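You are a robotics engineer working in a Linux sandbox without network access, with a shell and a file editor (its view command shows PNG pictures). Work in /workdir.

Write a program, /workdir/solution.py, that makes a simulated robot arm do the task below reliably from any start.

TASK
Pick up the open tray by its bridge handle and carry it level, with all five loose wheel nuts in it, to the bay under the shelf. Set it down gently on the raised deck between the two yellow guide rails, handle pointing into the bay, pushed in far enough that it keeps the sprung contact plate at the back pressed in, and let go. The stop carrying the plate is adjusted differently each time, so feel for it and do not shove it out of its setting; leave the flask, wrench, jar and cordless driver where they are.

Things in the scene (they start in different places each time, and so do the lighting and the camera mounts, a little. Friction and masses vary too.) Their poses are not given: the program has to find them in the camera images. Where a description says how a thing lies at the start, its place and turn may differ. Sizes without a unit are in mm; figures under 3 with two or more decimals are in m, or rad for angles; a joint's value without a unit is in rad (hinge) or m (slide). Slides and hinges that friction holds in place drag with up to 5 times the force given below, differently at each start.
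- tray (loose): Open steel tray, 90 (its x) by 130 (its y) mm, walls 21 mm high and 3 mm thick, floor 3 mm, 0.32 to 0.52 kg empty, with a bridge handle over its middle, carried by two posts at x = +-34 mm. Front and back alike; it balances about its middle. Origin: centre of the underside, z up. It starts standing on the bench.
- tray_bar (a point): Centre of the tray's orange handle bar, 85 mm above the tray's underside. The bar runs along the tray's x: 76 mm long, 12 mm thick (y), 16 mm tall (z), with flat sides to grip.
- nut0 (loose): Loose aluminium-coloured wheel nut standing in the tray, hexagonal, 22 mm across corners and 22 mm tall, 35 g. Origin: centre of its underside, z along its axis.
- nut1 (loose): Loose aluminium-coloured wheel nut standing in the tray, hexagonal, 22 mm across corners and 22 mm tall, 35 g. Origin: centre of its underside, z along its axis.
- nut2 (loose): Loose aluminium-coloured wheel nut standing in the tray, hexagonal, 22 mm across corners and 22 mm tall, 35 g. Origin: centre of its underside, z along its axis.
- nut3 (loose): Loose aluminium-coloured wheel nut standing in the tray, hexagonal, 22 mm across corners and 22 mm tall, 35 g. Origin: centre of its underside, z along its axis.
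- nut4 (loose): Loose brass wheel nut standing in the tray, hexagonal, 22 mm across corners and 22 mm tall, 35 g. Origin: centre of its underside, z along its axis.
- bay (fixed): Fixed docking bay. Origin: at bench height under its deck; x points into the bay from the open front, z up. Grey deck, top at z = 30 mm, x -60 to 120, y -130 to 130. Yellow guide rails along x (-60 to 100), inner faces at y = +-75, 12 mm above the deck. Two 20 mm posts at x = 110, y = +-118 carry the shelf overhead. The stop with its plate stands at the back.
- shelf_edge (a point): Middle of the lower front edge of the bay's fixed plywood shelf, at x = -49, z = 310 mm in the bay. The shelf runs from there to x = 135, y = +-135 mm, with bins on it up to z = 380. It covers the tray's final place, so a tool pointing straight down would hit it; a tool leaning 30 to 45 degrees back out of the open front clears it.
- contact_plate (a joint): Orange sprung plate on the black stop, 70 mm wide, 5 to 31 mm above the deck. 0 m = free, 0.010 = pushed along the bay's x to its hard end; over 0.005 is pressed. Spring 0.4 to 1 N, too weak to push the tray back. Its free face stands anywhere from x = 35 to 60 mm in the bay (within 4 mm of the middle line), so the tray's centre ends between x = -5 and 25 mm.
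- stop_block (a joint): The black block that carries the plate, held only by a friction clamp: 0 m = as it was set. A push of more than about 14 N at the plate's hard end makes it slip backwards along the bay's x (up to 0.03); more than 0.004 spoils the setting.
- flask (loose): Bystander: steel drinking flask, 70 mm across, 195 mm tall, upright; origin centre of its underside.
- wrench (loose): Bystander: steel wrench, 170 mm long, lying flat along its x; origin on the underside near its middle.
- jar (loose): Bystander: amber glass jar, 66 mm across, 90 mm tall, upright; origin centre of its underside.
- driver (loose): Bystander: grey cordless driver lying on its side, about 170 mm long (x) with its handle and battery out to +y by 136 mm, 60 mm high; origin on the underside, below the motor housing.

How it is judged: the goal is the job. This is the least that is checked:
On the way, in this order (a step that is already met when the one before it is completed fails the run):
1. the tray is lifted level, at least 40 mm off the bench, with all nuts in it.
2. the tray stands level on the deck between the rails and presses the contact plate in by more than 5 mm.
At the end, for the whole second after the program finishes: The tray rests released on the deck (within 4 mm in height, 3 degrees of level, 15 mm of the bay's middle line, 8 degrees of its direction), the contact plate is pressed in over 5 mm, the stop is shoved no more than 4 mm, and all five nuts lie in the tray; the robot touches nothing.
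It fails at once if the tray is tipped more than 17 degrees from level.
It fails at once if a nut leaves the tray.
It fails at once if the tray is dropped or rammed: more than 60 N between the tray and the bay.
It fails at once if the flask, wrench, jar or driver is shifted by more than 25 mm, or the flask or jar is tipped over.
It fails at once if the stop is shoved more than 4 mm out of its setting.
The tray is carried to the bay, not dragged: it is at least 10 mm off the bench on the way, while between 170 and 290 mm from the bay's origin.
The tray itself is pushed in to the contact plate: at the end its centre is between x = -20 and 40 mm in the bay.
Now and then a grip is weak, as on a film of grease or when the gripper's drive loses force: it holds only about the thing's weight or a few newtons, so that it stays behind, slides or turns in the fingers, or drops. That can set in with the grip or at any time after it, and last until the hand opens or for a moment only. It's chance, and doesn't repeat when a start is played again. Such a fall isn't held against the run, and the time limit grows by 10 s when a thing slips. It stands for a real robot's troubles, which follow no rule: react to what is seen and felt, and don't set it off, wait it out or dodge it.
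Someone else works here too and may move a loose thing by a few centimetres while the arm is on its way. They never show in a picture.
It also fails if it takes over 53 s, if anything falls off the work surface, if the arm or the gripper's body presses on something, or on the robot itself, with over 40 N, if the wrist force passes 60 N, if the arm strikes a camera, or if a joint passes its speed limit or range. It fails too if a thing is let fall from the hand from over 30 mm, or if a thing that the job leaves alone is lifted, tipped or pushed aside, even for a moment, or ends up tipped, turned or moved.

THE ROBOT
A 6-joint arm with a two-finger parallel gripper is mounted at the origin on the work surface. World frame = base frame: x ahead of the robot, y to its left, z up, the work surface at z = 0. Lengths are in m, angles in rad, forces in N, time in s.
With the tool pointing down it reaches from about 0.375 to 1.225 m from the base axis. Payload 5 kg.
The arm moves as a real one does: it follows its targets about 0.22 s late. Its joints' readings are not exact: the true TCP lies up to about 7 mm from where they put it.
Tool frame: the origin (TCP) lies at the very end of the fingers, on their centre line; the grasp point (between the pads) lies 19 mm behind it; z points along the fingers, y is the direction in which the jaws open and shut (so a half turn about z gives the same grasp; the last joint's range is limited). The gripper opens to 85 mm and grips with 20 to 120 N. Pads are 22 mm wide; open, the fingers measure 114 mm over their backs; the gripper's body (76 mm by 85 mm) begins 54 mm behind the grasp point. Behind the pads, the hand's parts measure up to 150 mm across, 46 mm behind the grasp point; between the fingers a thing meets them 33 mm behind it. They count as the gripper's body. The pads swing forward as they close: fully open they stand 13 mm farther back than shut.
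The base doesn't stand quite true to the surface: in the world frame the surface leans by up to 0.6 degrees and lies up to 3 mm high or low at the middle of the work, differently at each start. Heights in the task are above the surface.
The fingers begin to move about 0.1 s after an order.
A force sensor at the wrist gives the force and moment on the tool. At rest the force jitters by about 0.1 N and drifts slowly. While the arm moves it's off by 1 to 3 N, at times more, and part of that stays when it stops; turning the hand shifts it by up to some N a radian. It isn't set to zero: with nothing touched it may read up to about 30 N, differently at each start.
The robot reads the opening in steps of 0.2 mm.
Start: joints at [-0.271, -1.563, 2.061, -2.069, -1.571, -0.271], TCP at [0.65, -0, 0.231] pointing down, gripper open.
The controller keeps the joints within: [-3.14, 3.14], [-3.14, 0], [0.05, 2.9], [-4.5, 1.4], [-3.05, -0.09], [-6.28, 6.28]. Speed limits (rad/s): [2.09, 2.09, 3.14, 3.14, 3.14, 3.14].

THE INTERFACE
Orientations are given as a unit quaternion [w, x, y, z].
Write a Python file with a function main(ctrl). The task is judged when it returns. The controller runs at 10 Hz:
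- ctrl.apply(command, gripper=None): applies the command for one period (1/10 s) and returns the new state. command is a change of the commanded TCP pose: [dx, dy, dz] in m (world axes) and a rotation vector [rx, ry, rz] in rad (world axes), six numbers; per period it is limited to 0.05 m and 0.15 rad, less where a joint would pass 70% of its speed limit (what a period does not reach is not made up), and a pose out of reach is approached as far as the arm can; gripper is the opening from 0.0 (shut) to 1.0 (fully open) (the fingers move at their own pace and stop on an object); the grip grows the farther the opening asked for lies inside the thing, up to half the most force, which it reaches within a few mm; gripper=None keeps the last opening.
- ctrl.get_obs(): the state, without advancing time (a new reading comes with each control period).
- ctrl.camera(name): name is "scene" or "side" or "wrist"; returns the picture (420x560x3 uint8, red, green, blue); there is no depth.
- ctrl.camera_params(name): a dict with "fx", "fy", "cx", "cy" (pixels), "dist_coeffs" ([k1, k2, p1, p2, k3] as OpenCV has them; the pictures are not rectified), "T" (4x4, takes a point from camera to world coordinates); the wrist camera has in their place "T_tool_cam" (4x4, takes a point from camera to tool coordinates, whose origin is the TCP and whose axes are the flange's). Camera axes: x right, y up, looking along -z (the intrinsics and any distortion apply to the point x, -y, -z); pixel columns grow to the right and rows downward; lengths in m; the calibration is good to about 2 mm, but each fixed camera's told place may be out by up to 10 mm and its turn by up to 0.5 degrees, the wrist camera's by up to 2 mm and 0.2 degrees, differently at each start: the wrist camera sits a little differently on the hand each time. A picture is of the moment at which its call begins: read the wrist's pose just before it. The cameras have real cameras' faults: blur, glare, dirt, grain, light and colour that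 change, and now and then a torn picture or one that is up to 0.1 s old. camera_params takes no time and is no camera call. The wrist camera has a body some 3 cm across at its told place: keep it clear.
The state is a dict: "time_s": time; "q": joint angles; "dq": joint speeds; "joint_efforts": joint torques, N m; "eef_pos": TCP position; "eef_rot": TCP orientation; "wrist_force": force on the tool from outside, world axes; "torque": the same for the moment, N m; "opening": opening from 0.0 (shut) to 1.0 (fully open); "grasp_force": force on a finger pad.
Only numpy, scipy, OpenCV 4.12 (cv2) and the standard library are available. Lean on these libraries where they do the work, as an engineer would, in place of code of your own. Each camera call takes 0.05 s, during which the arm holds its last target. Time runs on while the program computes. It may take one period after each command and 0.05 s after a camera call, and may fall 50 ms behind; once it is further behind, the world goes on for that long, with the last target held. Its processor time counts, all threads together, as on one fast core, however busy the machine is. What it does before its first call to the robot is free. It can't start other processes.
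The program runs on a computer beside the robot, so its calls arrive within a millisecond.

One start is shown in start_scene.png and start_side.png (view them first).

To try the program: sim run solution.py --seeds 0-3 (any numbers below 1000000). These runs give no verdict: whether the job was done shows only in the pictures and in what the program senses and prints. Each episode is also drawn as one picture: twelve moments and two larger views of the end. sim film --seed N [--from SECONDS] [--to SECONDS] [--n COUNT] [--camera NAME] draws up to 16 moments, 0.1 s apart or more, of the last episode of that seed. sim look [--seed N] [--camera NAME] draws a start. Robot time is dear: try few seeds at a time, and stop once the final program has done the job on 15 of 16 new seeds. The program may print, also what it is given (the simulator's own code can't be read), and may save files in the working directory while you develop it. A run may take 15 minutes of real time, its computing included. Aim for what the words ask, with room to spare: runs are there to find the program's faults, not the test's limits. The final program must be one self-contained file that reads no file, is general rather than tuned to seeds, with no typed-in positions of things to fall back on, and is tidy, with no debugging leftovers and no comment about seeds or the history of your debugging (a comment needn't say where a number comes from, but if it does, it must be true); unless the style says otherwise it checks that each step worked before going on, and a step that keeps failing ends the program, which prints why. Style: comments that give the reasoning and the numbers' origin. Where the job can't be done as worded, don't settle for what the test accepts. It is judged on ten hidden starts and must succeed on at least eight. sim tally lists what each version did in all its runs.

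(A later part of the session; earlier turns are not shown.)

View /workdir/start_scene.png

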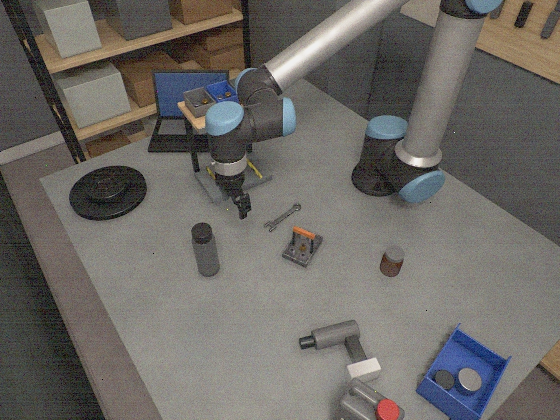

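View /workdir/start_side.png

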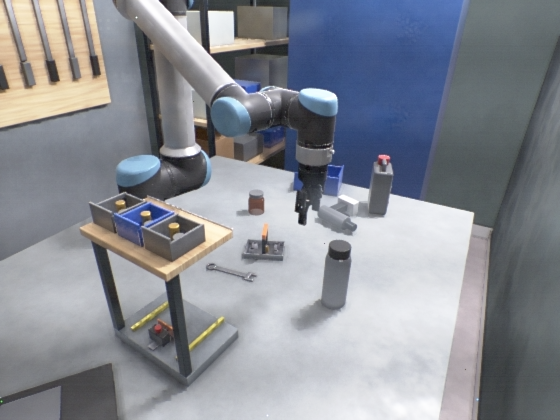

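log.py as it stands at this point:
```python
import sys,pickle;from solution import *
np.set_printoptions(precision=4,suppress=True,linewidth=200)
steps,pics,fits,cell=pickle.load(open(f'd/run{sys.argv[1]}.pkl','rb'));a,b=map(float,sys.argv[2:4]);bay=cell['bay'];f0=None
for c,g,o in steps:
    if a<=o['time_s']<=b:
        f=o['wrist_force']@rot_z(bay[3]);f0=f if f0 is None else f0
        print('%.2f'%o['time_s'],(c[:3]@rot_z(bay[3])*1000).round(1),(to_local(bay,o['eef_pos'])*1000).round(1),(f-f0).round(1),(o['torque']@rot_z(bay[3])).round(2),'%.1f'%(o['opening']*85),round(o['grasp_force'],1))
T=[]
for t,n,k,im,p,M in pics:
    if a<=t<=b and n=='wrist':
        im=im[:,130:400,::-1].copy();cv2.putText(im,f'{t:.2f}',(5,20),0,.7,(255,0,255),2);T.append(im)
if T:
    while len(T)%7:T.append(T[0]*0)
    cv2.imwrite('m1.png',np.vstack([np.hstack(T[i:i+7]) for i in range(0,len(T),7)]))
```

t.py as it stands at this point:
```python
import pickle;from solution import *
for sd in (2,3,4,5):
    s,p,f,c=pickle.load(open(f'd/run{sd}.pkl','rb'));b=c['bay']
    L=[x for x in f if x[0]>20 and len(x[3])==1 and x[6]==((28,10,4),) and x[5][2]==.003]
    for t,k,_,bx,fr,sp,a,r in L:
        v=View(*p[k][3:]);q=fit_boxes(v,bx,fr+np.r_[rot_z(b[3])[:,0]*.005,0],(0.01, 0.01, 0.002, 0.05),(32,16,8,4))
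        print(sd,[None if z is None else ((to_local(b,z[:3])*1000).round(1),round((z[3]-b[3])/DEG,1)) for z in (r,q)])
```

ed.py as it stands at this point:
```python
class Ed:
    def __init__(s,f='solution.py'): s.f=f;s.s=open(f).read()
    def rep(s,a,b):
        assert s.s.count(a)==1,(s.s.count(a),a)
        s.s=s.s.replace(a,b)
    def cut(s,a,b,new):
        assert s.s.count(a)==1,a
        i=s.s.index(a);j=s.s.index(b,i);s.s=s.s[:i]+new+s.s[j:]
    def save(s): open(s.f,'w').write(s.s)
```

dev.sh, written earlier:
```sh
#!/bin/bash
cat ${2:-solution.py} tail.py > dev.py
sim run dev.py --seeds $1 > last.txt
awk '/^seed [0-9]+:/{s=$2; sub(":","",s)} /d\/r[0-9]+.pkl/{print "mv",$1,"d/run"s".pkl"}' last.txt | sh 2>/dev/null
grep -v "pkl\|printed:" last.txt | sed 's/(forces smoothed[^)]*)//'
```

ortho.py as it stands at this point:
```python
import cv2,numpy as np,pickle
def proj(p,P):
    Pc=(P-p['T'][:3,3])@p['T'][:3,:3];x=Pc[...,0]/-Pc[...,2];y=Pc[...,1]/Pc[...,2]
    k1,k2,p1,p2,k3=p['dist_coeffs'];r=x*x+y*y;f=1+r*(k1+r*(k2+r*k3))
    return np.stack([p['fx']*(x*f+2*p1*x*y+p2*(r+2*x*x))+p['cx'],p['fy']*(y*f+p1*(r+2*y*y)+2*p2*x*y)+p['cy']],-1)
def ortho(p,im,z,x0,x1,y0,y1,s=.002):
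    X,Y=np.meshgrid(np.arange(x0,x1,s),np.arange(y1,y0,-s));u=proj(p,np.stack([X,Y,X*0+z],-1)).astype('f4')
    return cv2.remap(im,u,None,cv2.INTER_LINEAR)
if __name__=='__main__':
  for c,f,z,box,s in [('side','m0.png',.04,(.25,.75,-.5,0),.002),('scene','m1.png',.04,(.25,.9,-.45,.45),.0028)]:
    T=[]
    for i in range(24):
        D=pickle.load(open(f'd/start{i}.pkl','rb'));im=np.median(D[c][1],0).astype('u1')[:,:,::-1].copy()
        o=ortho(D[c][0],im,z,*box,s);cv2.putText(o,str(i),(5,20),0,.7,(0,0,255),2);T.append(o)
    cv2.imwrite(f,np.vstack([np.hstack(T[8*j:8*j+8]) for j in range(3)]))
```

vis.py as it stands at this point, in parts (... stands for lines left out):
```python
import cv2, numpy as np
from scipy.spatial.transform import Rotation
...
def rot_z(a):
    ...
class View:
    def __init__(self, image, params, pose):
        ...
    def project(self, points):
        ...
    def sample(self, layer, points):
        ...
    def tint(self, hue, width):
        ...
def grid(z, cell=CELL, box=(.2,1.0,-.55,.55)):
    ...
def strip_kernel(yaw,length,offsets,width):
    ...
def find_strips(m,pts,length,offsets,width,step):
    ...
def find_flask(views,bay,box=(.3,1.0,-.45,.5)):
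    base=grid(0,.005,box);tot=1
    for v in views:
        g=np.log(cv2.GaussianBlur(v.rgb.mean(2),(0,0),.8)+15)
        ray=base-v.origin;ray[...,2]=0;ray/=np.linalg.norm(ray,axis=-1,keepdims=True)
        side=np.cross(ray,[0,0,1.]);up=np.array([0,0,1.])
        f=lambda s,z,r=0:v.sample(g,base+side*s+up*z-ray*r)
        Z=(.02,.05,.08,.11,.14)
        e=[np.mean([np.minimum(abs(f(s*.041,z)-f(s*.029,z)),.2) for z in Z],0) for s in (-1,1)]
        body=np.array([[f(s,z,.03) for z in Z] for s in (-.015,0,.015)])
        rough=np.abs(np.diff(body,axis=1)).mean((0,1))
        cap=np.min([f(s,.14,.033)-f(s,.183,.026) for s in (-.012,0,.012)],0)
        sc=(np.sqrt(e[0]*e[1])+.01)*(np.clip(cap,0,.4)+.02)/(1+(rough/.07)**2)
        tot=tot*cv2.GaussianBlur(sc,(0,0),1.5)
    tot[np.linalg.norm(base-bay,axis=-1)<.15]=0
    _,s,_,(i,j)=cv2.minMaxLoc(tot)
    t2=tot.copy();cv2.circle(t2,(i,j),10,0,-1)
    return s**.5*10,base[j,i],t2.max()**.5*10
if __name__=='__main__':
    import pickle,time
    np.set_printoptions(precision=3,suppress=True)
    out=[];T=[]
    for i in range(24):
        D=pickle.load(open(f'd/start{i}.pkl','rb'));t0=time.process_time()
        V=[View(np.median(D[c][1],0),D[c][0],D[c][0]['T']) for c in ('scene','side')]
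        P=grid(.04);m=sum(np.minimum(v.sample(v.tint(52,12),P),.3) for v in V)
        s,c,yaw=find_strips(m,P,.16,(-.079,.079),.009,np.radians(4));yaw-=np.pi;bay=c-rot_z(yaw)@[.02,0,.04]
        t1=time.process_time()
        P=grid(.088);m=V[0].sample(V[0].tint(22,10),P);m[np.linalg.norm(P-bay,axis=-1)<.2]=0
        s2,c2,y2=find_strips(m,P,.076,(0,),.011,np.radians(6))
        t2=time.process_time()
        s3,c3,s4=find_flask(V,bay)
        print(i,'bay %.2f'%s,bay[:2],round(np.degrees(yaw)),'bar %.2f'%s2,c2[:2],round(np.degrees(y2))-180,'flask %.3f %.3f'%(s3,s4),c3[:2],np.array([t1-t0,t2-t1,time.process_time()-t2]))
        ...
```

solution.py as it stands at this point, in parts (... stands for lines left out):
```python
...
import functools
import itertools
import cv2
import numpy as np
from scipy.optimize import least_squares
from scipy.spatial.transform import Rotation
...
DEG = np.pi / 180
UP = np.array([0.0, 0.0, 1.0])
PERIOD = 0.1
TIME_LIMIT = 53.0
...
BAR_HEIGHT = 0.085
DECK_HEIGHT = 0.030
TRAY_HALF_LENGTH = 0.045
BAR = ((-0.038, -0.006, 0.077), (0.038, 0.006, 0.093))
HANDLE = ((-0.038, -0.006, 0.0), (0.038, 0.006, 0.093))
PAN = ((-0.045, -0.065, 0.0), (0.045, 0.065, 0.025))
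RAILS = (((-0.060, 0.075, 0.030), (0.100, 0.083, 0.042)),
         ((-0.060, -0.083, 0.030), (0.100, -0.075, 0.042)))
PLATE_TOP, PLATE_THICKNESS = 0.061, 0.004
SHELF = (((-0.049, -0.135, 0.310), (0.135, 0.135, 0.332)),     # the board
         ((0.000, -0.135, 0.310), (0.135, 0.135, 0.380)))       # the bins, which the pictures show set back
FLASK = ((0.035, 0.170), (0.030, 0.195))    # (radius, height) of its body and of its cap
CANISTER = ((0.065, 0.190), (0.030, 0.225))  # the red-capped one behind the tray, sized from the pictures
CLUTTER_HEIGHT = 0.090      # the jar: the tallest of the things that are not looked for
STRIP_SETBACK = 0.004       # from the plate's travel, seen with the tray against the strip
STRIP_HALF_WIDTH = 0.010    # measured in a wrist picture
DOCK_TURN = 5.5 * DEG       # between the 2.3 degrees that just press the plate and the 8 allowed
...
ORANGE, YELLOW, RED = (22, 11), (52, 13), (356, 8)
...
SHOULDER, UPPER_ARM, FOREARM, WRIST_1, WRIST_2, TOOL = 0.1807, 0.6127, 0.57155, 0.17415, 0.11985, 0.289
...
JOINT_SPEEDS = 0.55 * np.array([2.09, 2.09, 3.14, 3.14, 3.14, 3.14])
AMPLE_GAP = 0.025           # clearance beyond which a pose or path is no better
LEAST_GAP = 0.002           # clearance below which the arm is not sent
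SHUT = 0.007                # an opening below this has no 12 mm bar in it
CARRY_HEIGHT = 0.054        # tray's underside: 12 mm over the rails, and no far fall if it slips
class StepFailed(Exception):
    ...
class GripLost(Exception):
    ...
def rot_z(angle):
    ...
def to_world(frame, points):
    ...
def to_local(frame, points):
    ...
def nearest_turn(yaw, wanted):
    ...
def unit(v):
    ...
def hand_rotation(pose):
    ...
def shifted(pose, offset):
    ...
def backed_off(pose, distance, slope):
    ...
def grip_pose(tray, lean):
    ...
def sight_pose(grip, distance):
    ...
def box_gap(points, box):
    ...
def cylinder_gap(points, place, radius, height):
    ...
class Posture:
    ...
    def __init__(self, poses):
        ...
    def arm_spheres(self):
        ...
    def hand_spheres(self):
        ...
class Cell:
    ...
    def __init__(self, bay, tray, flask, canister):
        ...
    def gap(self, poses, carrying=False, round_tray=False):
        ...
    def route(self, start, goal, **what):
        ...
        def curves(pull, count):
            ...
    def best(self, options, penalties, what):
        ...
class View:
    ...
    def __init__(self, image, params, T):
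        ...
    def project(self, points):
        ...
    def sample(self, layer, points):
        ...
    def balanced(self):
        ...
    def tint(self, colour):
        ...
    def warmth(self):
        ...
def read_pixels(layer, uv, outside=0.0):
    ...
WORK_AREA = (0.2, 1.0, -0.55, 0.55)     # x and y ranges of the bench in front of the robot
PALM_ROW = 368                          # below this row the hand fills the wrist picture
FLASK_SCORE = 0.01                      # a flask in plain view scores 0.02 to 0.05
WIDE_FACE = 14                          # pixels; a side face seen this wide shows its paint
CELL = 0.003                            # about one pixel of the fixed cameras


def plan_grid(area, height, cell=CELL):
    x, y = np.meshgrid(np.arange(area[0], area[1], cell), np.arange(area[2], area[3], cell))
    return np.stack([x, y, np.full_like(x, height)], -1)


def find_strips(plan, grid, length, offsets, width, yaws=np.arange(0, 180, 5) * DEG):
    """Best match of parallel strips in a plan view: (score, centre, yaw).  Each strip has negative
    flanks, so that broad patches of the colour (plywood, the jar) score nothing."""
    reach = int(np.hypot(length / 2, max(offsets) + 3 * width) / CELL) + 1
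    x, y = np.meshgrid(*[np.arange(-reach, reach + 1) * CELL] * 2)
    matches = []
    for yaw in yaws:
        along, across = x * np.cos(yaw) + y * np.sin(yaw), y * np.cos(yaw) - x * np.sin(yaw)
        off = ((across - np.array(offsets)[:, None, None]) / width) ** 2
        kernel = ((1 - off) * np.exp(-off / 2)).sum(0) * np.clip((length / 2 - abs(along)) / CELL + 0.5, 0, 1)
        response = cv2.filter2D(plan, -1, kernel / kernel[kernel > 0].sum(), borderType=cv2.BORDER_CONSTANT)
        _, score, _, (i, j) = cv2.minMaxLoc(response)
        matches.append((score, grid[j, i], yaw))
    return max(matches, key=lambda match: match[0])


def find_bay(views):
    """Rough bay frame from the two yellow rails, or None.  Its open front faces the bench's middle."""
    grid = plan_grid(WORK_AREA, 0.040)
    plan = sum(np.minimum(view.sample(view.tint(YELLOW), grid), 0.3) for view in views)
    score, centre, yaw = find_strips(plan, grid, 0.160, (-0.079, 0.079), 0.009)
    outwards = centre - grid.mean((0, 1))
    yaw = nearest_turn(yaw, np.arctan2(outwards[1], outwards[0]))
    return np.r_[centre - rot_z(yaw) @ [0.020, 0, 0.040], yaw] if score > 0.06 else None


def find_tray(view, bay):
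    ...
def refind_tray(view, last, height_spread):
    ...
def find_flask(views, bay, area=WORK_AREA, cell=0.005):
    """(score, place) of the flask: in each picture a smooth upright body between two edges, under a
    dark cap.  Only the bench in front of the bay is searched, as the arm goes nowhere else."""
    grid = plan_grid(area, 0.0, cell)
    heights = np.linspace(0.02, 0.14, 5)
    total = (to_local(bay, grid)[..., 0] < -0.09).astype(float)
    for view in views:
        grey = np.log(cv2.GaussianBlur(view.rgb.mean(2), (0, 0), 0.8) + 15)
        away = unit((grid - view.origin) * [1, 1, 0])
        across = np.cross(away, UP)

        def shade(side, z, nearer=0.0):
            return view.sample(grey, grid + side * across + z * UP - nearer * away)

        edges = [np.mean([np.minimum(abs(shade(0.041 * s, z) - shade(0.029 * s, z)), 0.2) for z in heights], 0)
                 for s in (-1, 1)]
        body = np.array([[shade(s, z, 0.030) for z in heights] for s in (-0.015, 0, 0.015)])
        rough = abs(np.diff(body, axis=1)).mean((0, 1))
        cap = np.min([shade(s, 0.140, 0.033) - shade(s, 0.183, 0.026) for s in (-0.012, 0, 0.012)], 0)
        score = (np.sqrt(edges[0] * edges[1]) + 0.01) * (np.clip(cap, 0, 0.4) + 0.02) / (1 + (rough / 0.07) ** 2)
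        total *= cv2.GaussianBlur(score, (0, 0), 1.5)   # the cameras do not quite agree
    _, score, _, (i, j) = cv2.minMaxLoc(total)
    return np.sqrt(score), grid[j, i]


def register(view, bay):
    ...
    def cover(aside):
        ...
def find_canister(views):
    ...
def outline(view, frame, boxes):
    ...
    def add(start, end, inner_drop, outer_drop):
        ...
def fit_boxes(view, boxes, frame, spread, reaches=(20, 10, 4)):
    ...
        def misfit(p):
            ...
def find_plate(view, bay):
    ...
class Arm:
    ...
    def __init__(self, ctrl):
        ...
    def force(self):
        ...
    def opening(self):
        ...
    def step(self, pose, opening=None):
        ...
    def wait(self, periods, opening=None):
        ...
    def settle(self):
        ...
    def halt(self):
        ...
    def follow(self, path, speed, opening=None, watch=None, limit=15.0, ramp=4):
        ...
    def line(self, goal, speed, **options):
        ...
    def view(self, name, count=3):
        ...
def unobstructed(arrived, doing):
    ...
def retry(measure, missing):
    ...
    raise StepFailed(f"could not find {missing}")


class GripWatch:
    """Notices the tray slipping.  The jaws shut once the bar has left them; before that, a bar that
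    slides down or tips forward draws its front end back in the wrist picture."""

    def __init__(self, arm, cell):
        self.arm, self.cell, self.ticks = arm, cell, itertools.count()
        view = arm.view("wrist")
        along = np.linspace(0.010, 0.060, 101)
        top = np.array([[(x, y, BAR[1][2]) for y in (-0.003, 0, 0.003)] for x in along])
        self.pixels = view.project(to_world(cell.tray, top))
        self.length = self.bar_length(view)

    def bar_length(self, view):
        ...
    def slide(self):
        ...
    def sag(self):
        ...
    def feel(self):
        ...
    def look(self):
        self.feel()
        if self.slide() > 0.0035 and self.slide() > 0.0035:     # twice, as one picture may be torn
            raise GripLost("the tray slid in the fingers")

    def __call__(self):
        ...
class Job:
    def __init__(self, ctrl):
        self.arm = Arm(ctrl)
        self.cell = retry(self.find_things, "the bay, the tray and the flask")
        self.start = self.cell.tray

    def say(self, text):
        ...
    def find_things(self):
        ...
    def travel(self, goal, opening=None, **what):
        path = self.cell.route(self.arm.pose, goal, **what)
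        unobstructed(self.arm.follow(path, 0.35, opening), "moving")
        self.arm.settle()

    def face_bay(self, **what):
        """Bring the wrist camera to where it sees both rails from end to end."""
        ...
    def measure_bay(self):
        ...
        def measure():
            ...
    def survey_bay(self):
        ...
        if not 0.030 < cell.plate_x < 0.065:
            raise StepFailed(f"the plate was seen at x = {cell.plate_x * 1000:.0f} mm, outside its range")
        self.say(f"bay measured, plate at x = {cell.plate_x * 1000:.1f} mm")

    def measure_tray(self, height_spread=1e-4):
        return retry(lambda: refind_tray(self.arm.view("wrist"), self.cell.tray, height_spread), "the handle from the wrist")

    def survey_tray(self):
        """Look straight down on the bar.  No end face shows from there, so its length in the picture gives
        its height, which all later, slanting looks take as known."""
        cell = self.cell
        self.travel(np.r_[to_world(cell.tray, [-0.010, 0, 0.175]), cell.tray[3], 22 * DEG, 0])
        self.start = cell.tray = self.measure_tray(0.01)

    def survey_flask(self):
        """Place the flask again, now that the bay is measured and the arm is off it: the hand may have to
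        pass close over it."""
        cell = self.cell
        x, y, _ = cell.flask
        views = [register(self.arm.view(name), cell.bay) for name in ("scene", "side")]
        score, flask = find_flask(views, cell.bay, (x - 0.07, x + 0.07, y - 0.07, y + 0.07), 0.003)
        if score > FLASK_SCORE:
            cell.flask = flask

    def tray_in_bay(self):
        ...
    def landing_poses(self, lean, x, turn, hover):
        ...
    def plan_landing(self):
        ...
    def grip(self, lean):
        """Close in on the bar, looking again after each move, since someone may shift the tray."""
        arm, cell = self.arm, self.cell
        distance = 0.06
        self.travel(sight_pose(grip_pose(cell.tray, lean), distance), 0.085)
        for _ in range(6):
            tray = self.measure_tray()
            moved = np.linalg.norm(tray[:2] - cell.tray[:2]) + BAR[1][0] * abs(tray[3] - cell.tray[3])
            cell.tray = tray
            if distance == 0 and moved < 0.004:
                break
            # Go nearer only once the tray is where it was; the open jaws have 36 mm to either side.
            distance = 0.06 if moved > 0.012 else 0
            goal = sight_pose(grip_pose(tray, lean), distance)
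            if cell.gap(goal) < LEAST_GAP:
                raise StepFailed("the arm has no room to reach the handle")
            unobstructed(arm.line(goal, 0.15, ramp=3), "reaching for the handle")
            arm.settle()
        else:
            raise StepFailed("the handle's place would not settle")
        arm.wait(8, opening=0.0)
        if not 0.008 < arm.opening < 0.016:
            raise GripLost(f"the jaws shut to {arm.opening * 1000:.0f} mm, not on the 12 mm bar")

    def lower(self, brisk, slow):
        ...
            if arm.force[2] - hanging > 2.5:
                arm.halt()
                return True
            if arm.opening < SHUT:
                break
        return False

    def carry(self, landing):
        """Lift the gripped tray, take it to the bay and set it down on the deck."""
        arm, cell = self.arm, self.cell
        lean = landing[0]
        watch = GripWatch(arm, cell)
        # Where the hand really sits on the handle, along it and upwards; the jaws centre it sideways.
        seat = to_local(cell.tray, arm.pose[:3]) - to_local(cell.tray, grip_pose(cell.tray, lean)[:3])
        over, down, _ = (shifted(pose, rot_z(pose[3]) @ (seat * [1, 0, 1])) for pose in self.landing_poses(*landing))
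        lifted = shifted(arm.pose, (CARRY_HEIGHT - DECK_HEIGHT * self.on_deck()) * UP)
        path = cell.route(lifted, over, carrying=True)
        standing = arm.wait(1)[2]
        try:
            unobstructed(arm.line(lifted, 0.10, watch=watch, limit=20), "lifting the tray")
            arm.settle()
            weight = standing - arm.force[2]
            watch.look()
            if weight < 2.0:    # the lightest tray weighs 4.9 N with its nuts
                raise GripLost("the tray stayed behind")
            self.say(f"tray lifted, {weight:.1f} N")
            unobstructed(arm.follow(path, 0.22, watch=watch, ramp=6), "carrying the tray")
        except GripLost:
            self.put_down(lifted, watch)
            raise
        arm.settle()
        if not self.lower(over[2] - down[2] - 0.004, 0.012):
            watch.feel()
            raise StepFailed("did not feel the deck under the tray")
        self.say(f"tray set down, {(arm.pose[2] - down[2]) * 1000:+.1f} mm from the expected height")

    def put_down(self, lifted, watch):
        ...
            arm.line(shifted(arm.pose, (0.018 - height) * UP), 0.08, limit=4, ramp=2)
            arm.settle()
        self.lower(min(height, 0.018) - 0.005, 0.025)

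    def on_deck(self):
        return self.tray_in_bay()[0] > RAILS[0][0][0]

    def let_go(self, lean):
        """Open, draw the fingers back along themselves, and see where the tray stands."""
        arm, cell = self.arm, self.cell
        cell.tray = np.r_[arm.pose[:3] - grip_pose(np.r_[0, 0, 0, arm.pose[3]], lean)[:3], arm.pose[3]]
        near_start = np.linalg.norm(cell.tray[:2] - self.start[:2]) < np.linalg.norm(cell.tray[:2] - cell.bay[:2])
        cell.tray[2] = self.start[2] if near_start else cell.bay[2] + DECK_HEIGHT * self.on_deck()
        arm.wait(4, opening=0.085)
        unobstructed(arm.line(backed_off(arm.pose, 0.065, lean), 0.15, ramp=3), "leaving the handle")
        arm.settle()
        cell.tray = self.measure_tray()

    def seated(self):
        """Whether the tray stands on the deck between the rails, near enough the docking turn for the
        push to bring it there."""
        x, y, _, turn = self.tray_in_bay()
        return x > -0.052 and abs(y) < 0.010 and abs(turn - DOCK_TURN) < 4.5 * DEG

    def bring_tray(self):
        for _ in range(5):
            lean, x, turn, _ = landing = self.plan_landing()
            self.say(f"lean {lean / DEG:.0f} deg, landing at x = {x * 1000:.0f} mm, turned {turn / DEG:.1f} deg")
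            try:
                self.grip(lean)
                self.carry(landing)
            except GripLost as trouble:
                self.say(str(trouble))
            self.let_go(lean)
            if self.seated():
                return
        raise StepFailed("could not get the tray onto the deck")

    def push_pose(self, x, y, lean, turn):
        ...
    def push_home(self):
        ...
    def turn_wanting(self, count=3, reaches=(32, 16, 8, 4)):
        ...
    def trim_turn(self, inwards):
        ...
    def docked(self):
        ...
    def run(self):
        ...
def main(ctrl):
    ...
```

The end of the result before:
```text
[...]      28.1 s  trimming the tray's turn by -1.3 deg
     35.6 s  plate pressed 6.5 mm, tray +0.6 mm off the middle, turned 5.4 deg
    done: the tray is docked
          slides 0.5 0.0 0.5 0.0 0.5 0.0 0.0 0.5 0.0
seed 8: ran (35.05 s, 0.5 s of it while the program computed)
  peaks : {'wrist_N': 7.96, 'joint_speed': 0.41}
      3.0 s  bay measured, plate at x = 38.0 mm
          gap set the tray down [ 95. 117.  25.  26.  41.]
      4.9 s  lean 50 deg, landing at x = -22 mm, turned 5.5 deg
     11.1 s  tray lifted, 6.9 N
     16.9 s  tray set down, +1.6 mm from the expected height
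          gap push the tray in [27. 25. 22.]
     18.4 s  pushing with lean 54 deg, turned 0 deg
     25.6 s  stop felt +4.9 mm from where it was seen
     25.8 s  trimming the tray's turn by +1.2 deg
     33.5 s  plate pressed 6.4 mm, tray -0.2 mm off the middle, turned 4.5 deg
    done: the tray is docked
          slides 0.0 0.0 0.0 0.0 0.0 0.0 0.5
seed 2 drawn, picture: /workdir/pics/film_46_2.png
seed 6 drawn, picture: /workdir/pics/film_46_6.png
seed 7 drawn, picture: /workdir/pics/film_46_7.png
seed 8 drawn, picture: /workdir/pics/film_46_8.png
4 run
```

```bash
cd /workdir; ./dev.sh 9-18 | grep -v "flask 0\|gap look\|bay measured\|drawn"
```

View /workdir/pics/film_46_7.png

```text
seed 9: ran (34.98 s, 0.48 s of it while the program computed)
  peaks : {'wrist_N': 8.55, 'joint_speed': 0.43}
          gap set the tray down [108. 130.  29.  49.  66.]
      4.8 s  lean 52 deg, landing at x = -22 mm, turned 5.5 deg
     11.0 s  tray lifted, 7.7 N
     17.3 s  tray set down, +0.1 mm from the expected height
          gap push the tray in [64. 61. 56.]
     18.9 s  pushing with lean 46 deg, turned 0 deg
     25.8 s  stop felt +4.9 mm from where it was seen
     25.9 s  trimming the tray's turn by +1.4 deg
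     33.5 s  plate pressed 6.7 mm, tray -0.9 mm off the middle, turned 5.4 deg
    done: the tray is docked
          slides 0.0 0.0 0.0 0.0 0.0 0.0 0.0 -0.5
seed 10: ran (40.63 s, 0.47 s of it while the program computed)
  peaks : {'wrist_N': 8.01, 'joint_speed': 0.48}
          gap set the tray down [ 50. 111.  26.  29.  31.]
      5.1 s  lean 60 deg, landing at x = -42 mm, turned 5.5 deg
     10.5 s  the tray left the fingers
          gap set the tray down [ 47. 108.  26.  29.  31.]
     12.1 s  lean 60 deg, landing at x = -42 mm, turned 5.5 deg
     17.8 s  tray lifted, 7.1 N
     24.2 s  tray set down, +1.1 mm from the expected height
          gap push the tray in [32. 38. 24.]
     25.8 s  pushing with lean 46 deg, turned 10 deg
     34.4 s  stop felt +6.4 mm from where it was seen
     39.1 s  plate pressed 6.8 mm, tray +1.2 mm off the middle, turned 5.5 deg
    done: the tray is docked
          slides 3.0 0.0 -0.5 -0.5 -0.5 -0.5 -0.5 -1.0 -1.0 -0.5
seed 11: ran (35.72 s, 0.37 s of it while the program computed)
  peaks : {'wrist_N': 9.12, 'joint_speed': 0.44}
          gap set the tray down [ 83. 133.  29.  36.  68.]
      5.7 s  lean 60 deg, landing at x = -22 mm, turned 5.5 deg
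     12.4 s  tray lifted, 7.9 N
     19.5 s  tray set down, +1.1 mm from the expected height
          gap push the tray in [61. 53. 29.]
     21.1 s  pushing with lean 50 deg, turned 0 deg
     29.4 s  stop felt +6.1 mm from where it was seen
     34.3 s  plate pressed 7.0 mm, tray -1.1 mm off the middle, turned 5.8 deg
    done: the tray is docked
          slides 0.5 0.0 0.0 0.0 0.0 0.0 0.0 -0.5 0.0 0.0 -0.5
seed 12: ran (37.43 s, 0.47 s of it while the program computed)
  peaks : {'wrist_N': 6.84, 'joint_speed': 0.43}
          gap set the tray down [ 92. 128.  30.  41.  52.]
      5.3 s  lean 60 deg, landing at x = -22 mm, turned 5.5 deg
     12.1 s  tray lifted, 7.1 N
     18.6 s  tray set down, +3.6 mm from the expected height
          gap push the tray in [26. 32. 29.]
     20.2 s  pushing with lean 46 deg, turned 0 deg
     28.3 s  stop felt +5.5 mm from where it was seen
     28.4 s  trimming the tray's turn by +0.8 deg
     36.0 s  plate pressed 7.4 mm, tray -0.0 mm off the middle, turned 5.8 deg
    done: the tray is docked
          slides 2.5 3.0 3.0 3.0 3.0 3.0 2.5 2.5 2.5 2.5
seed 13: ran (33.94 s, 0.39 s of it while the program computed)
  peaks : {'wrist_N': 7.8, 'joint_speed': 0.48}
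          gap set the tray down [72. 72. 26. 32. 34.]
      5.3 s  lean 62 deg, landing at x = -22 mm, turned 5.5 deg
     11.1 s  tray lifted, 7.9 N
     17.9 s  tray set down, +1.5 mm from the expected height
          gap push the tray in [29. 36. 26.]
     19.5 s  pushing with lean 46 deg, turned 5 deg
     27.6 s  stop felt +5.8 mm from where it was seen
     32.5 s  plate pressed 7.2 mm, tray -1.2 mm off the middle, turned 5.8 deg
    done: the tray is docked
          slides 0.5 0.5 0.5 0.0 0.0 0.0 0.0 0.0 0.0 0.0
seed 14: ran (32.69 s, 0.44 s of it while the program computed)
  peaks : {'wrist_N': 10.49, 'joint_speed': 0.43}
          gap set the tray down [121. 163.  29.  49.  66.]
      4.6 s  lean 52 deg, landing at x = -22 mm, turned 5.5 deg
     10.8 s  tray lifted, 7.2 N
     17.0 s  tray set down, +0.5 mm from the expected height
          gap push the tray in [46. 44. 39.]
     18.6 s  pushing with lean 46 deg, turned 0 deg
     26.4 s  stop felt +5.8 mm from where it was seen
     31.2 s  plate pressed 7.1 mm, tray +0.3 mm off the middle, turned 6.1 deg
    done: the tray is docked
          slides 0.0 -0.5 0.0 -0.5 -0.5 -0.5 -0.5 -1.0
seed 15: ran (34.04 s, 0.44 s of it while the program computed)
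  peaks : {'wrist_N': 8.21, 'joint_speed': 0.49}
          gap set the tray down [65. 97. 28. 29. 75.]
      4.8 s  lean 66 deg, landing at x = -32 mm, turned 5.5 deg
     12.1 s  tray lifted, 8.0 N
     18.0 s  tray set down, +1.1 mm from the expected height
          gap push the tray in [55. 47. 26.]
     19.6 s  pushing with lean 54 deg, turned 5 deg
     27.7 s  stop felt +6.4 mm from where it was seen
     32.6 s  plate pressed 6.7 mm, tray +1.8 mm off the middle, turned 5.5 deg
    done: the tray is docked
          slides 0.0 0.0 0.0 0.0 0.0 0.0 -0.5 0.0
seed 16: ran (36.46 s, 0.41 s of it while the program computed)
  peaks : {'wrist_N': 8.35, 'joint_speed': 0.44}
          gap set the tray down [102. 153.  25.  34.  66.]
      5.0 s  lean 58 deg, landing at x = -22 mm, turned 5.5 deg
     12.2 s  tray lifted, 5.8 N
     17.9 s  tray set down, +1.2 mm from the expected height
          gap push the tray in [55. 47. 36.]
     19.5 s  pushing with lean 46 deg, turned 0 deg
     27.2 s  stop felt +6.7 mm from where it was seen
     27.3 s  trimming the tray's turn by +1.4 deg
     35.0 s  plate pressed 6.7 mm, tray +0.0 mm off the middle, turned 5.0 deg
    done: the tray is docked
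          slides 0.0 0.0 -0.5 -0.5 -0.5 -0.5 -0.5 -0.5
seed 17: ran (33.86 s, 0.51 s of it while the program computed)
  peaks : {'wrist_N': 7.91, 'joint_speed': 0.43}
          gap set the tray down [125. 179.  29.  49.  66.]
      5.2 s  lean 52 deg, landing at x = -22 mm, turned 5.5 deg
     11.5 s  tray lifted, 7.9 N
     18.2 s  tray set down, +1.6 mm from the expected height
          gap push the tray in [58. 56. 48.]
     19.8 s  pushing with lean 46 deg, turned 0 deg
     27.4 s  stop felt +4.6 mm from where it was seen
     32.4 s  plate pressed 6.2 mm, tray -0.3 mm off the middle, turned 4.8 deg
    done: the tray is docked
          slides 0.5 0.5 0.0 0.0 0.5 0.0 0.0 0.0 0.0 0.0
seed 18: ran (6.66 s, 0.46 s of it while the program computed)
  peaks : {'wrist_N': 2.03, 'joint_speed': 0.45}
    stopped: the shelf and the flask leave the arm no room to set the tray down (best clearance -12 mm)
          slides
10 run
```

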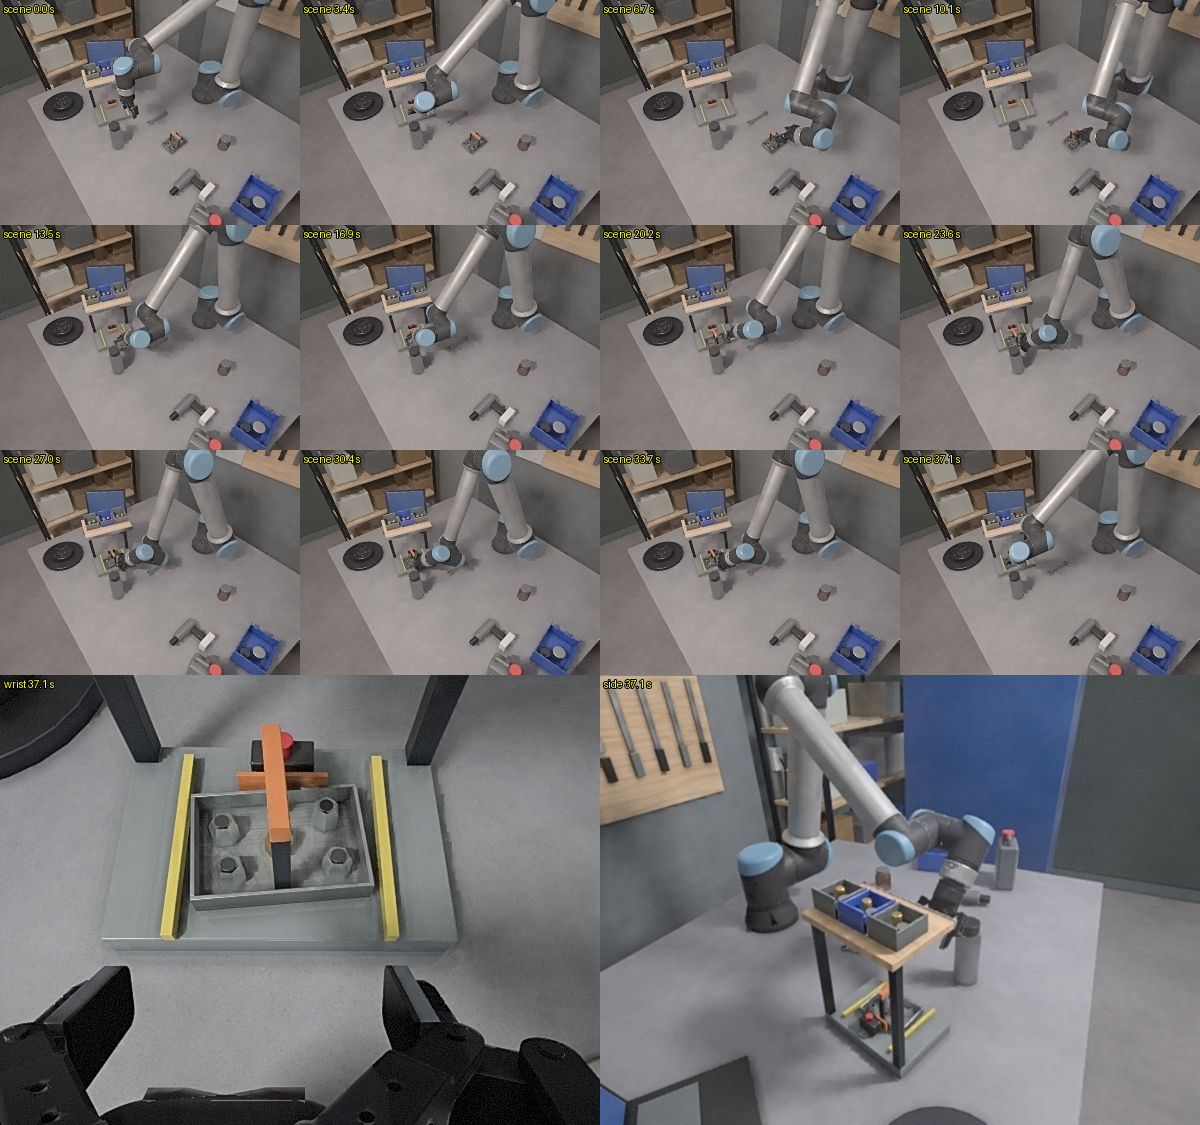

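```bash
cd /workdir; python3 log.py 12 10.3 11.6 | cut -c1-100; grep -A8 "seed 18:" last.txt; cat > t.py <<'E'
import pickle,solution as S;from solution import *
np.set_printoptions(precision=1,suppress=True,linewidth=220)
s,p,f,c=pickle.load(open('d/run18.pkl','rb'));C=Cell(c['bay'],c['tray'],c['flask'],None);b=C.bay
print(b*[1e3,1e3,1e3,57.3],to_local(b,C.flask)*1000)
for turn in (-10,0,5.5,8,10,12,15):
  for x in (-.042,-.05):
    res=[]
    for lean in range(14,76,2):
      for off in (-.01,0,.01):
        d=grip_pose(np.r_[to_world(b,[x+off,0,.03]),b[3]+turn*DEG],lean*DEG);res.append((C.gap(np.array([d,shifted(d,.016*UP)])).min()*1000,lean,off))
    print(turn,x,np.array(max(res))*[1,1,1000],np.array(max(r for r in res if r[1]<40))*[1,1,1000])
# Monte Carlo over the observed ranges
rng=np.random.default_rng(0);G=[];L=pickle.load(open('d/layouts.pkl','rb'));bad={}
S.LEAST_GAP=-1
for i in range(400):
    bay=np.array([rng.uniform(.42,.645),rng.uniform(-.345,-.125),0,rng.uniform(-115,-85)*DEG]);fl=np.array([rng.uniform(.69,.81),rng.uniform(-.02,.09),0])
    if np.linalg.norm(fl-bay[:3])<.21:continue
    l=L[rng.integers(24)];tray=np.r_[l[2][:2]+rng.normal(0,.015,2),0,l[3]+rng.normal(0,.1)]
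    j=Job.__new__(Job);j.cell=Cell(bay,tray,fl,np.array([.688,.648,0]));ch=j.plan_landing();g=grip_pose(tray,ch[0])
    G.append([j.cell.gap(np.array([g,sight_pose(g,.06)])).min(),j.cell.gap(np.array(j.landing_poses(*ch))).min()])
G=np.array(G)*1000;print(len(G),[(t,(G<t).mean(0)*100,round((G.min(1)<t).mean()*100,1)) for t in (-10,-5,2,8,15)])
E
python3 t.py
```

```text
10.32 [0. 0. 0.] [-447.3 -277.7   76.5] [0. 0. 0.] [-0.23  1.    0.33] 10.7 60.0
10.57 [0. 0. 0.] [-447.3 -277.7   76.5] [-0.2  0.   0.1] [-0.23  1.01  0.33] 10.7 60.0
10.68 [0.  0.  2.3] [-447.3 -277.7   76.5] [-0.2  1.1 -3.3] [-0.25  1.79  0.6 ] 10.7 59.8
10.78 [0.  0.  4.5] [-447.2 -277.9   77.1] [-0.1  0.5 -6.5] [-0.64  2.45  0.47] 10.7 59.1
10.88 [0.  0.  6.8] [-447.2 -277.9   79.5] [ 0.6 -0.6 -4.2] [-0.53  1.75  0.23] 10.7 50.6
11.03 [0. 0. 9.] [-447.2 -278.    85.6] [-0.2  0.5 -7.3] [-0.77  2.66  0.44] 10.5 59.7
11.12 [0. 0. 9.] [-447.1 -278.    91. ] [ 0.4  0.5 -7. ] [-0.77  2.67  0.43] 10.5 59.7
11.22 [0. 0. 9.] [-447.2 -278.    98.3] [-0.   0.2 -7.2] [-0.76  2.65  0.4 ] 10.5 59.7
11.38 [0.  0.  6.7] [-447.3 -277.9  109.9] [-0.6 -0.6 -7. ] [-0.75  2.57  0.42] 10.5 59.7
11.47 [0.  0.  4.5] [-447.2 -277.9  116. ] [ 0.4 -0.8 -6.7] [-0.77  2.59  0.42] 10.5 59.7
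11.57 [0.  0.  2.3] [-447.2 -277.9  121.7] [ 0.1 -0.1 -6. ] [-0.74  2.54  0.44] 10.5 59.7
seed 18: ran (6.66 s, 0.46 s of it while the program computed)
  peaks (forces smoothed over 0.04 s; joint_speed as a share of its limit): {'wrist_N': 2.03, 'joint_speed': 0.45}
  printed:
    d/r552679.pkl
          flask 0.033 [0.74  0.075] [array([0., 0.]), array([0., 0.])]
          gap look into the bay [15.]
      3.2 s  bay measured, plate at x = 47.3 mm
          flask 0.021 [0.745 0.068] [array([ 0.   , -0.016]), array([0.004, 0.004])]
    stopped: the shelf and the flask leave the arm no room to set the tray down (best clearance -12 mm)
[ 640.  -117.9    8.  -111.5] [-211.4   29.6   -8. ]
-10 -0.042 [-11.9  48.  -10. ] [-15.1  36.  -10. ]
-10 -0.05 [-11.9  46.  -10. ] [-12.7  34.  -10. ]
0 -0.042 [-13.3  50.  -10. ] [-23.4  32.  -10. ]
0 -0.05 [-12.3  48.  -10. ] [-22.2  32.  -10. ]
5.5 -0.042 [-12.  54.   0.] [-28.  30. -10.]
5.5 -0.05 [-11.6  50.  -10. ] [-26.5  30.  -10. ]
8 -0.042 [ -9.4  52.  -10. ] [-30.2  30.  -10. ]
8 -0.05 [ -8.7  50.  -10. ] [-29.3  28.  -10. ]
10 -0.042 [-8.9 56.   0. ] [-32.6  30.  -10. ]
10 -0.05 [-9.1 54.   0. ] [-29.3  28.  -10. ]
12 -0.042 [ -7.3  54.  -10. ] [-35.  30. -10.]
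12 -0.05 [-6.4 58.  10. ] [-31.5  28.  -10. ]
15 -0.042 [-1.7 64.  10. ] [-35.6  28.  -10. ]
15 -0.05 [-2.2 60.  10. ] [-34.8  28.  -10. ]
387 [(-10, array([0., 0.]), np.float64(0.0)), (-5, array([0., 0.]), np.float64(0.0)), (2, array([0., 0.]), np.float64(0.0)), (8, array([0. , 0.8]), np.float64(0.8)), (15, array([0.3, 2.3]), np.float64(2.6))]
```

```bash
cd /workdir; python3 - <<'E'
from ed import Ed
e=Ed()
e.cut('    def survey_tray','    def survey_flask','''    def survey_tray(self):
        """Look down on the bar, at 22 degrees of lean straight down.  No end face shows from there, so its
        length in the picture gives its height, which the later, slanting looks take as known."""
        cell = self.cell
        leans = np.arange(22, 63, 8) * DEG
        poses = [[backed_off(grip_pose(cell.tray, lean), 0.115, lean - 14 * DEG)] for lean in leans]
        self.travel(poses[cell.best(poses, 0.02 * leans, "look at the tray")][0], 0.085)
        cell.tray = self.measure_tray(0.01)

''')
e.rep('        self.start = self.cell.tray\n','')
e.cut('    def let_go','    def seated','''    def let_go(self, lean):
        """Open and draw back, along the fingers if there is room.  The tray is taken to be under the hand."""
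        arm, cell = self.arm, self.cell
        cell.tray = np.r_[arm.pose[:3] - grip_pose(np.r_[0, 0, 0, arm.pose[3]], lean)[:3], arm.pose[3]]
        cell.tray[2] = cell.bay[2] + DECK_HEIGHT * self.on_deck()
        arm.wait(4, opening=0.085)
        poses = [[backed_off(arm.pose, 0.065, slope)] for slope in (lean, lean / 2, 0)]
        goal = poses[cell.best(poses, (0, 0.015, 0.020), "leave the handle")][0]
        unobstructed(arm.line(goal, 0.15, ramp=3), "leaving the handle")
        arm.settle()

''')
e.rep('''        for _ in range(5):
            lean, x''','''        for attempt in range(5):
            lean, x''')
e.rep('''                self.carry(landing)
''','''                # A slide of 2 mm tips the tray by some 3 degrees.  After two fresh grips, twice that will do.
                self.carry(landing, 0.002 if attempt < 2 else 0.004)
''')
e.rep('''            if self.seated():
                return
''','''            if self.on_deck():
                self.cell.tray = self.measure_tray()
                if self.seated():
                    return
            self.survey_tray()
''')
e.rep('def carry(self, landing):','def carry(self, landing, most_slide):')
e.rep('GripWatch(arm, cell)','GripWatch(arm, cell, most_slide)')
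e.rep('''    def __init__(self, arm, cell):
        self.arm, self.cell, self.ticks = arm, cell, itertools.count()''','''    def __init__(self, arm, cell, most_slide):
        self.arm, self.cell, self.most_slide, self.ticks = arm, cell, most_slide, itertools.count()''')
e.rep('if self.slide() > 0.0035 and self.slide() > 0.0035:     #','if all(self.slide() > self.most_slide for _ in range(2)):   #')
e.rep('''        arm.settle()
        if arm.opening < SHUT:
            return
''','''        overrun = (arm.pose[:3] - arm.obs["eef_pos"]) * [1, 1, 0]
        arm.settle()
        if arm.opening < SHUT:
            arm.line(shifted(arm.pose, -overrun), 0.2, ramp=2)      # back over the place where it fell
            return
''')
e.save()
E
cat > t.py <<'E'
import pickle,solution as S;from solution import *
np.set_printoptions(precision=3,suppress=True,linewidth=220)
mm=cv2.minMaxLoc;rec=[]
def spy(a):
    rec.append(a.copy());return mm(a)
S.cv2.minMaxLoc=spy
def two(m,r):
    _,s,_,p=mm(m);m=m.copy();cv2.circle(m,p,r,0,-1);_,s2,_,p2=mm(m);return s,s2,p2
for i in range(24):
    D=pickle.load(open(f'd/start{i}.pkl','rb'))
    V=[View(np.median(D[c][1],0),D[c][0],D[c][0]['T']) for c in ('scene','side')]
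    rec.clear();bay=find_bay(V);b=two(np.max(rec,0),25)
    rec.clear();find_tray(V[0],bay);t=two(np.max(rec,0),18)
    rec.clear();find_flask(V,bay);f=two(rec[0],12)
    rec.clear();find_canister(V);c=two(rec[0],14)
    rec.clear();s,fl=find_flask([register(v,bay) for v in V],bay);g=two(rec[0],12)
    print(i,'bay %.2f %.2f'%b[:2],'tray %.2f %.2f'%t[:2],np.array(t[2])*.003+[.2,-.55],'can %.2f %.2f'%c[:2],'flask %.3f %.3f'%tuple(np.sqrt(f[:2])),np.array(f[2])*.005+[.2,-.55],'reg %.3f %.3f'%tuple(np.sqrt(g[:2])),fl[:2])
E
python3 t.py
```

```text
0 bay 0.27 0.16 tray 0.38 0.13 [0.455 0.248] can 0.22 0.00 flask 0.039 0.017 [0.66  0.445] reg 0.041 0.017 [0.695 0.045]
1 bay 0.30 0.20 tray 0.35 0.12 [0.446 0.122] can 0.18 0.00 flask 0.021 0.017 [0.675 0.43 ] reg 0.037 0.008 [0.775 0.085]
2 bay 0.17 0.10 tray 0.36 0.14 [0.65  0.239] can 0.15 0.01 flask 0.032 0.011 [0.625 0.51 ] reg 0.036 0.008 [0.74 0.04]
3 bay 0.32 0.22 tray 0.43 0.16 [0.404 0.209] can 0.17 0.01 flask 0.043 0.009 [0.56 0.48] reg 0.045 0.008 [0.79 0.07]
4 bay 0.30 0.22 tray 0.28 0.10 [0.524 0.179] can 0.37 0.01 flask 0.054 0.016 [0.665 0.495] reg 0.053 0.014 [0.765 0.035]
5 bay 0.28 0.19 tray 0.33 0.12 [0.551 0.077] can 0.14 0.00 flask 0.033 0.018 [0.66 0.45] reg 0.031 0.013 [0.77  0.025]
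6 bay 0.36 0.23 tray 0.35 0.12 [0.623 0.218] can 0.29 0.00 flask 0.024 0.007 [ 0.62 -0.05] reg 0.024 0.007 [0.76  0.085]
7 bay 0.26 0.16 tray 0.42 0.14 [0.455 0.14 ] can 0.25 0.00 flask 0.034 0.017 [0.595 0.485] reg 0.028 0.014 [ 0.735 -0.01 ]
8 bay 0.20 0.13 tray 0.13 0.06 [0.368 0.38 ] can 0.29 0.00 flask 0.029 0.009 [0.335 0.455] reg 0.029 0.008 [ 0.77 -0.02]
9 bay 0.34 0.20 tray 0.38 0.14 [0.605 0.095] can 0.20 0.01 flask 0.031 0.017 [0.645 0.515] reg 0.041 0.014 [0.76 0.06]
10 bay 0.18 0.17 tray 0.40 0.13 [0.632 0.167] can 0.20 0.00 flask 0.034 0.019 [0.665 0.47 ] reg 0.034 0.015 [0.74  0.075]
11 bay 0.27 0.16 tray 0.16 0.07 [0.29  0.407] can 0.29 0.00 flask 0.032 0.020 [0.345 0.45 ] reg 0.032 0.020 [0.755 0.015]
12 bay 0.20 0.12 tray 0.32 0.10 [0.533 0.254] can 0.28 0.00 flask 0.017 0.013 [0.59 0.52] reg 0.020 0.013 [0.76 0.02]
13 bay 0.32 0.20 tray 0.37 0.13 [0.506 0.32 ] can 0.26 0.01 flask 0.038 0.018 [0.655 0.48 ] reg 0.036 0.018 [0.725 0.065]
14 bay 0.30 0.22 tray 0.33 0.12 [0.35  0.344] can 0.14 0.00 flask 0.026 0.010 [0.575 0.21 ] reg 0.039 0.012 [0.81 0.01]
15 bay 0.32 0.20 tray 0.28 0.10 [0.599 0.224] can 0.36 0.00 flask 0.036 0.017 [0.66  0.435] reg 0.038 0.017 [0.76 0.04]
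16 bay 0.31 0.21 tray 0.22 0.07 [0.638 0.107] can 0.24 0.00 flask 0.024 0.013 [0.66  0.435] reg 0.033 0.010 [0.805 0.035]
17 bay 0.19 0.12 tray 0.32 0.11 [0.452 0.221] can 0.23 0.00 flask 0.034 0.012 [0.655 0.47 ] reg 0.037 0.014 [ 0.74  -0.015]
18 bay 0.38 0.24 tray 0.28 0.09 [0.554 0.101] can 0.22 0.01 flask 0.033 0.011 [0.66  0.515] reg 0.025 0.010 [0.74  0.075]
19 bay 0.17 0.11 tray 0.33 0.11 [0.473 0.161] can 0.36 0.00 flask 0.040 0.015 [ 0.605 -0.025] reg 0.044 0.015 [0.75  0.055]
20 bay 0.28 0.17 tray 0.16 0.07 [0.332 0.329] can 0.23 0.01 flask 0.033 0.014 [0.665 0.46 ] reg 0.034 0.013 [0.765 0.015]
21 bay 0.32 0.18 tray 0.30 0.11 [0.425 0.218] can 0.25 0.00 flask 0.019 0.010 [0.57  0.485] reg 0.018 0.009 [0.79 0.03]
22 bay 0.41 0.27 tray 0.44 0.13 [0.479 0.386] can 0.34 0.00 flask 0.042 0.006 [0.61 0.09] reg 0.039 0.006 [0.7   0.035]
23 bay 0.32 0.24 tray 0.36 0.12 [0.479 0.251] can 0.26 0.01 flask 0.039 0.010 [0.655 0.495] reg 0.037 0.014 [0.77 0.05]
```

```bash
cd /workdir; python3 - <<'E'
from ed import Ed
e=Ed()
e.cut('def find_strips','def find_bay','''def find_strips(plan, grid, length, offsets, width, yaws=np.arange(0, 180, 5) * DEG):
    """Best match of parallel strips in a plan view: (score, centre, yaw).  A strip has negative flanks, so
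    that broad patches of the colour (plywood, the jar) score nothing, and every strip must be there."""
    reach = int(np.hypot(length / 2, 3 * width) / CELL) + 1
    x, y = np.meshgrid(*[np.arange(-reach, reach + 1) * CELL] * 2)
    matches = []
    for yaw in yaws:
        c, s = np.cos(yaw), np.sin(yaw)
        across = ((y * c - x * s) / width) ** 2
        kernel = (1 - across) * np.exp(-across / 2) * np.clip((length / 2 - abs(x * c + y * s)) / CELL + 0.5, 0, 1)
        strip = np.maximum(cv2.filter2D(plan, -1, kernel / kernel[kernel > 0].sum(), borderType=cv2.BORDER_CONSTANT), 0)
        moves = [np.array([[1, 0, s * offset / CELL], [0, 1, -c * offset / CELL]]) for offset in offsets]
        response = np.prod([cv2.warpAffine(strip, move, strip.shape[::-1]) for move in moves], axis=0)
        _, score, _, (i, j) = cv2.minMaxLoc(response)
        matches.append((score ** (1 / len(offsets)), grid[j, i], yaw))
    return max(matches, key=lambda match: match[0])


''')
e.rep('''        score = (np.sqrt(edges''','''        beside_cap = np.minimum(shade(-0.042, 0.183), shade(0.042, 0.183)) - shade(0, 0.183, 0.026)
        cap = np.minimum(cap, beside_cap)
        score = (np.sqrt(edges''')
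e.save()
E
sed -i "s/'bay %.2f %.2f'%b\[:2\]/'bay %.2f %.2f'%tuple(np.sqrt(b[:2])),bay[[0,1,3]]/; s/,'tray %.2f %.2f'%t\[:2\],np.array(t\[2\])\*.003+\[.2,-.55\],'can %.2f %.2f'%c\[:2\]//" t.py; python3 t.py
```

```text
0 bay 0.27 0.16 [ 0.535 -0.202 -2.007] flask 0.039 0.005 [ 0.575 -0.035] reg 0.041 0.004 [0.695 0.045]
1 bay 0.30 0.19 [ 0.478 -0.248 -1.658] flask 0.021 0.004 [0.59  0.105] reg 0.037 0.004 [0.775 0.085]
2 bay 0.16 0.10 [ 0.54  -0.177 -1.92 ] flask 0.029 0.005 [ 0.58 -0.02] reg 0.035 0.003 [0.74  0.045]
3 bay 0.31 0.20 [ 0.517 -0.293 -1.658] flask 0.043 0.004 [0.595 0.1  ] reg 0.045 0.003 [0.79 0.06]
4 bay 0.26 0.15 [ 0.561 -0.282 -1.92 ] flask 0.054 0.004 [0.665 0.495] reg 0.053 0.004 [0.765 0.035]
5 bay 0.26 0.14 [ 0.592 -0.294 -1.833] flask 0.033 0.005 [0.59 0.5 ] reg 0.031 0.004 [0.77  0.025]
6 bay 0.36 0.23 [ 0.641 -0.23  -1.745] flask 0.024 0.005 [ 0.615 -0.045] reg 0.024 0.003 [0.76  0.085]
7 bay 0.25 0.16 [ 0.625 -0.231 -1.833] flask 0.034 0.004 [ 0.57 -0.03] reg 0.028 0.004 [ 0.735 -0.01 ]
8 bay 0.20 0.12 [ 0.425 -0.185 -1.571] flask 0.029 0.003 [0.445 0.13 ] reg 0.030 0.004 [ 0.765 -0.015]
9 bay 0.33 0.20 [ 0.506 -0.191 -1.571] flask 0.031 0.003 [0.655 0.17 ] reg 0.041 0.003 [0.76 0.06]
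10 bay 0.10 0.06 [ 0.582 -0.207 -1.92 ] flask 0.034 0.006 [ 0.605 -0.02 ] reg 0.036 0.006 [0.735 0.075]
11 bay 0.26 0.16 [ 0.451 -0.298 -2.007] flask 0.032 0.004 [0.345 0.45 ] reg 0.032 0.004 [0.755 0.015]
12 bay 0.19 0.12 [ 0.61  -0.303 -1.833] flask 0.017 0.003 [0.585 0.525] reg 0.020 0.004 [0.76 0.02]
13 bay 0.30 0.17 [ 0.592 -0.228 -1.833] flask 0.038 0.006 [ 0.57  -0.045] reg 0.036 0.006 [0.725 0.065]
14 bay 0.29 0.21 [ 0.543 -0.278 -1.484] flask 0.026 0.004 [ 0.59 -0.11] reg 0.039 0.003 [0.81 0.01]
15 bay 0.32 0.19 [ 0.491 -0.152 -1.745] flask 0.036 0.005 [0.43 0.47] reg 0.038 0.004 [0.76 0.04]
16 bay 0.31 0.21 [ 0.509 -0.2   -1.745] flask 0.024 0.003 [0.575 0.475] reg 0.033 0.003 [0.805 0.035]
17 bay 0.19 0.11 [ 0.475 -0.342 -1.833] flask 0.034 0.003 [0.575 0.13 ] reg 0.037 0.004 [ 0.74  -0.015]
18 bay 0.37 0.23 [ 0.633 -0.111 -1.92 ] flask 0.032 0.003 [0.675 0.055] reg 0.024 0.003 [0.74  0.075]
19 bay 0.17 0.10 [ 0.432 -0.165 -1.92 ] flask 0.040 0.007 [ 0.595 -0.025] reg 0.044 0.007 [0.75  0.055]
20 bay 0.28 0.17 [ 0.613 -0.17  -1.658] flask 0.031 0.006 [0.665 0.46 ] reg 0.031 0.006 [0.765 0.015]
21 bay 0.32 0.18 [ 0.477 -0.276 -1.92 ] flask 0.019 0.004 [0.555 0.48 ] reg 0.018 0.004 [0.79 0.03]
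22 bay 0.41 0.27 [ 0.494 -0.245 -1.571] flask 0.042 0.004 [0.43  0.095] reg 0.039 0.003 [0.7   0.035]
23 bay 0.29 0.16 [ 0.576 -0.273 -1.92 ] flask 0.039 0.003 [0.57 0.53] reg 0.037 0.004 [0.77 0.05]
```

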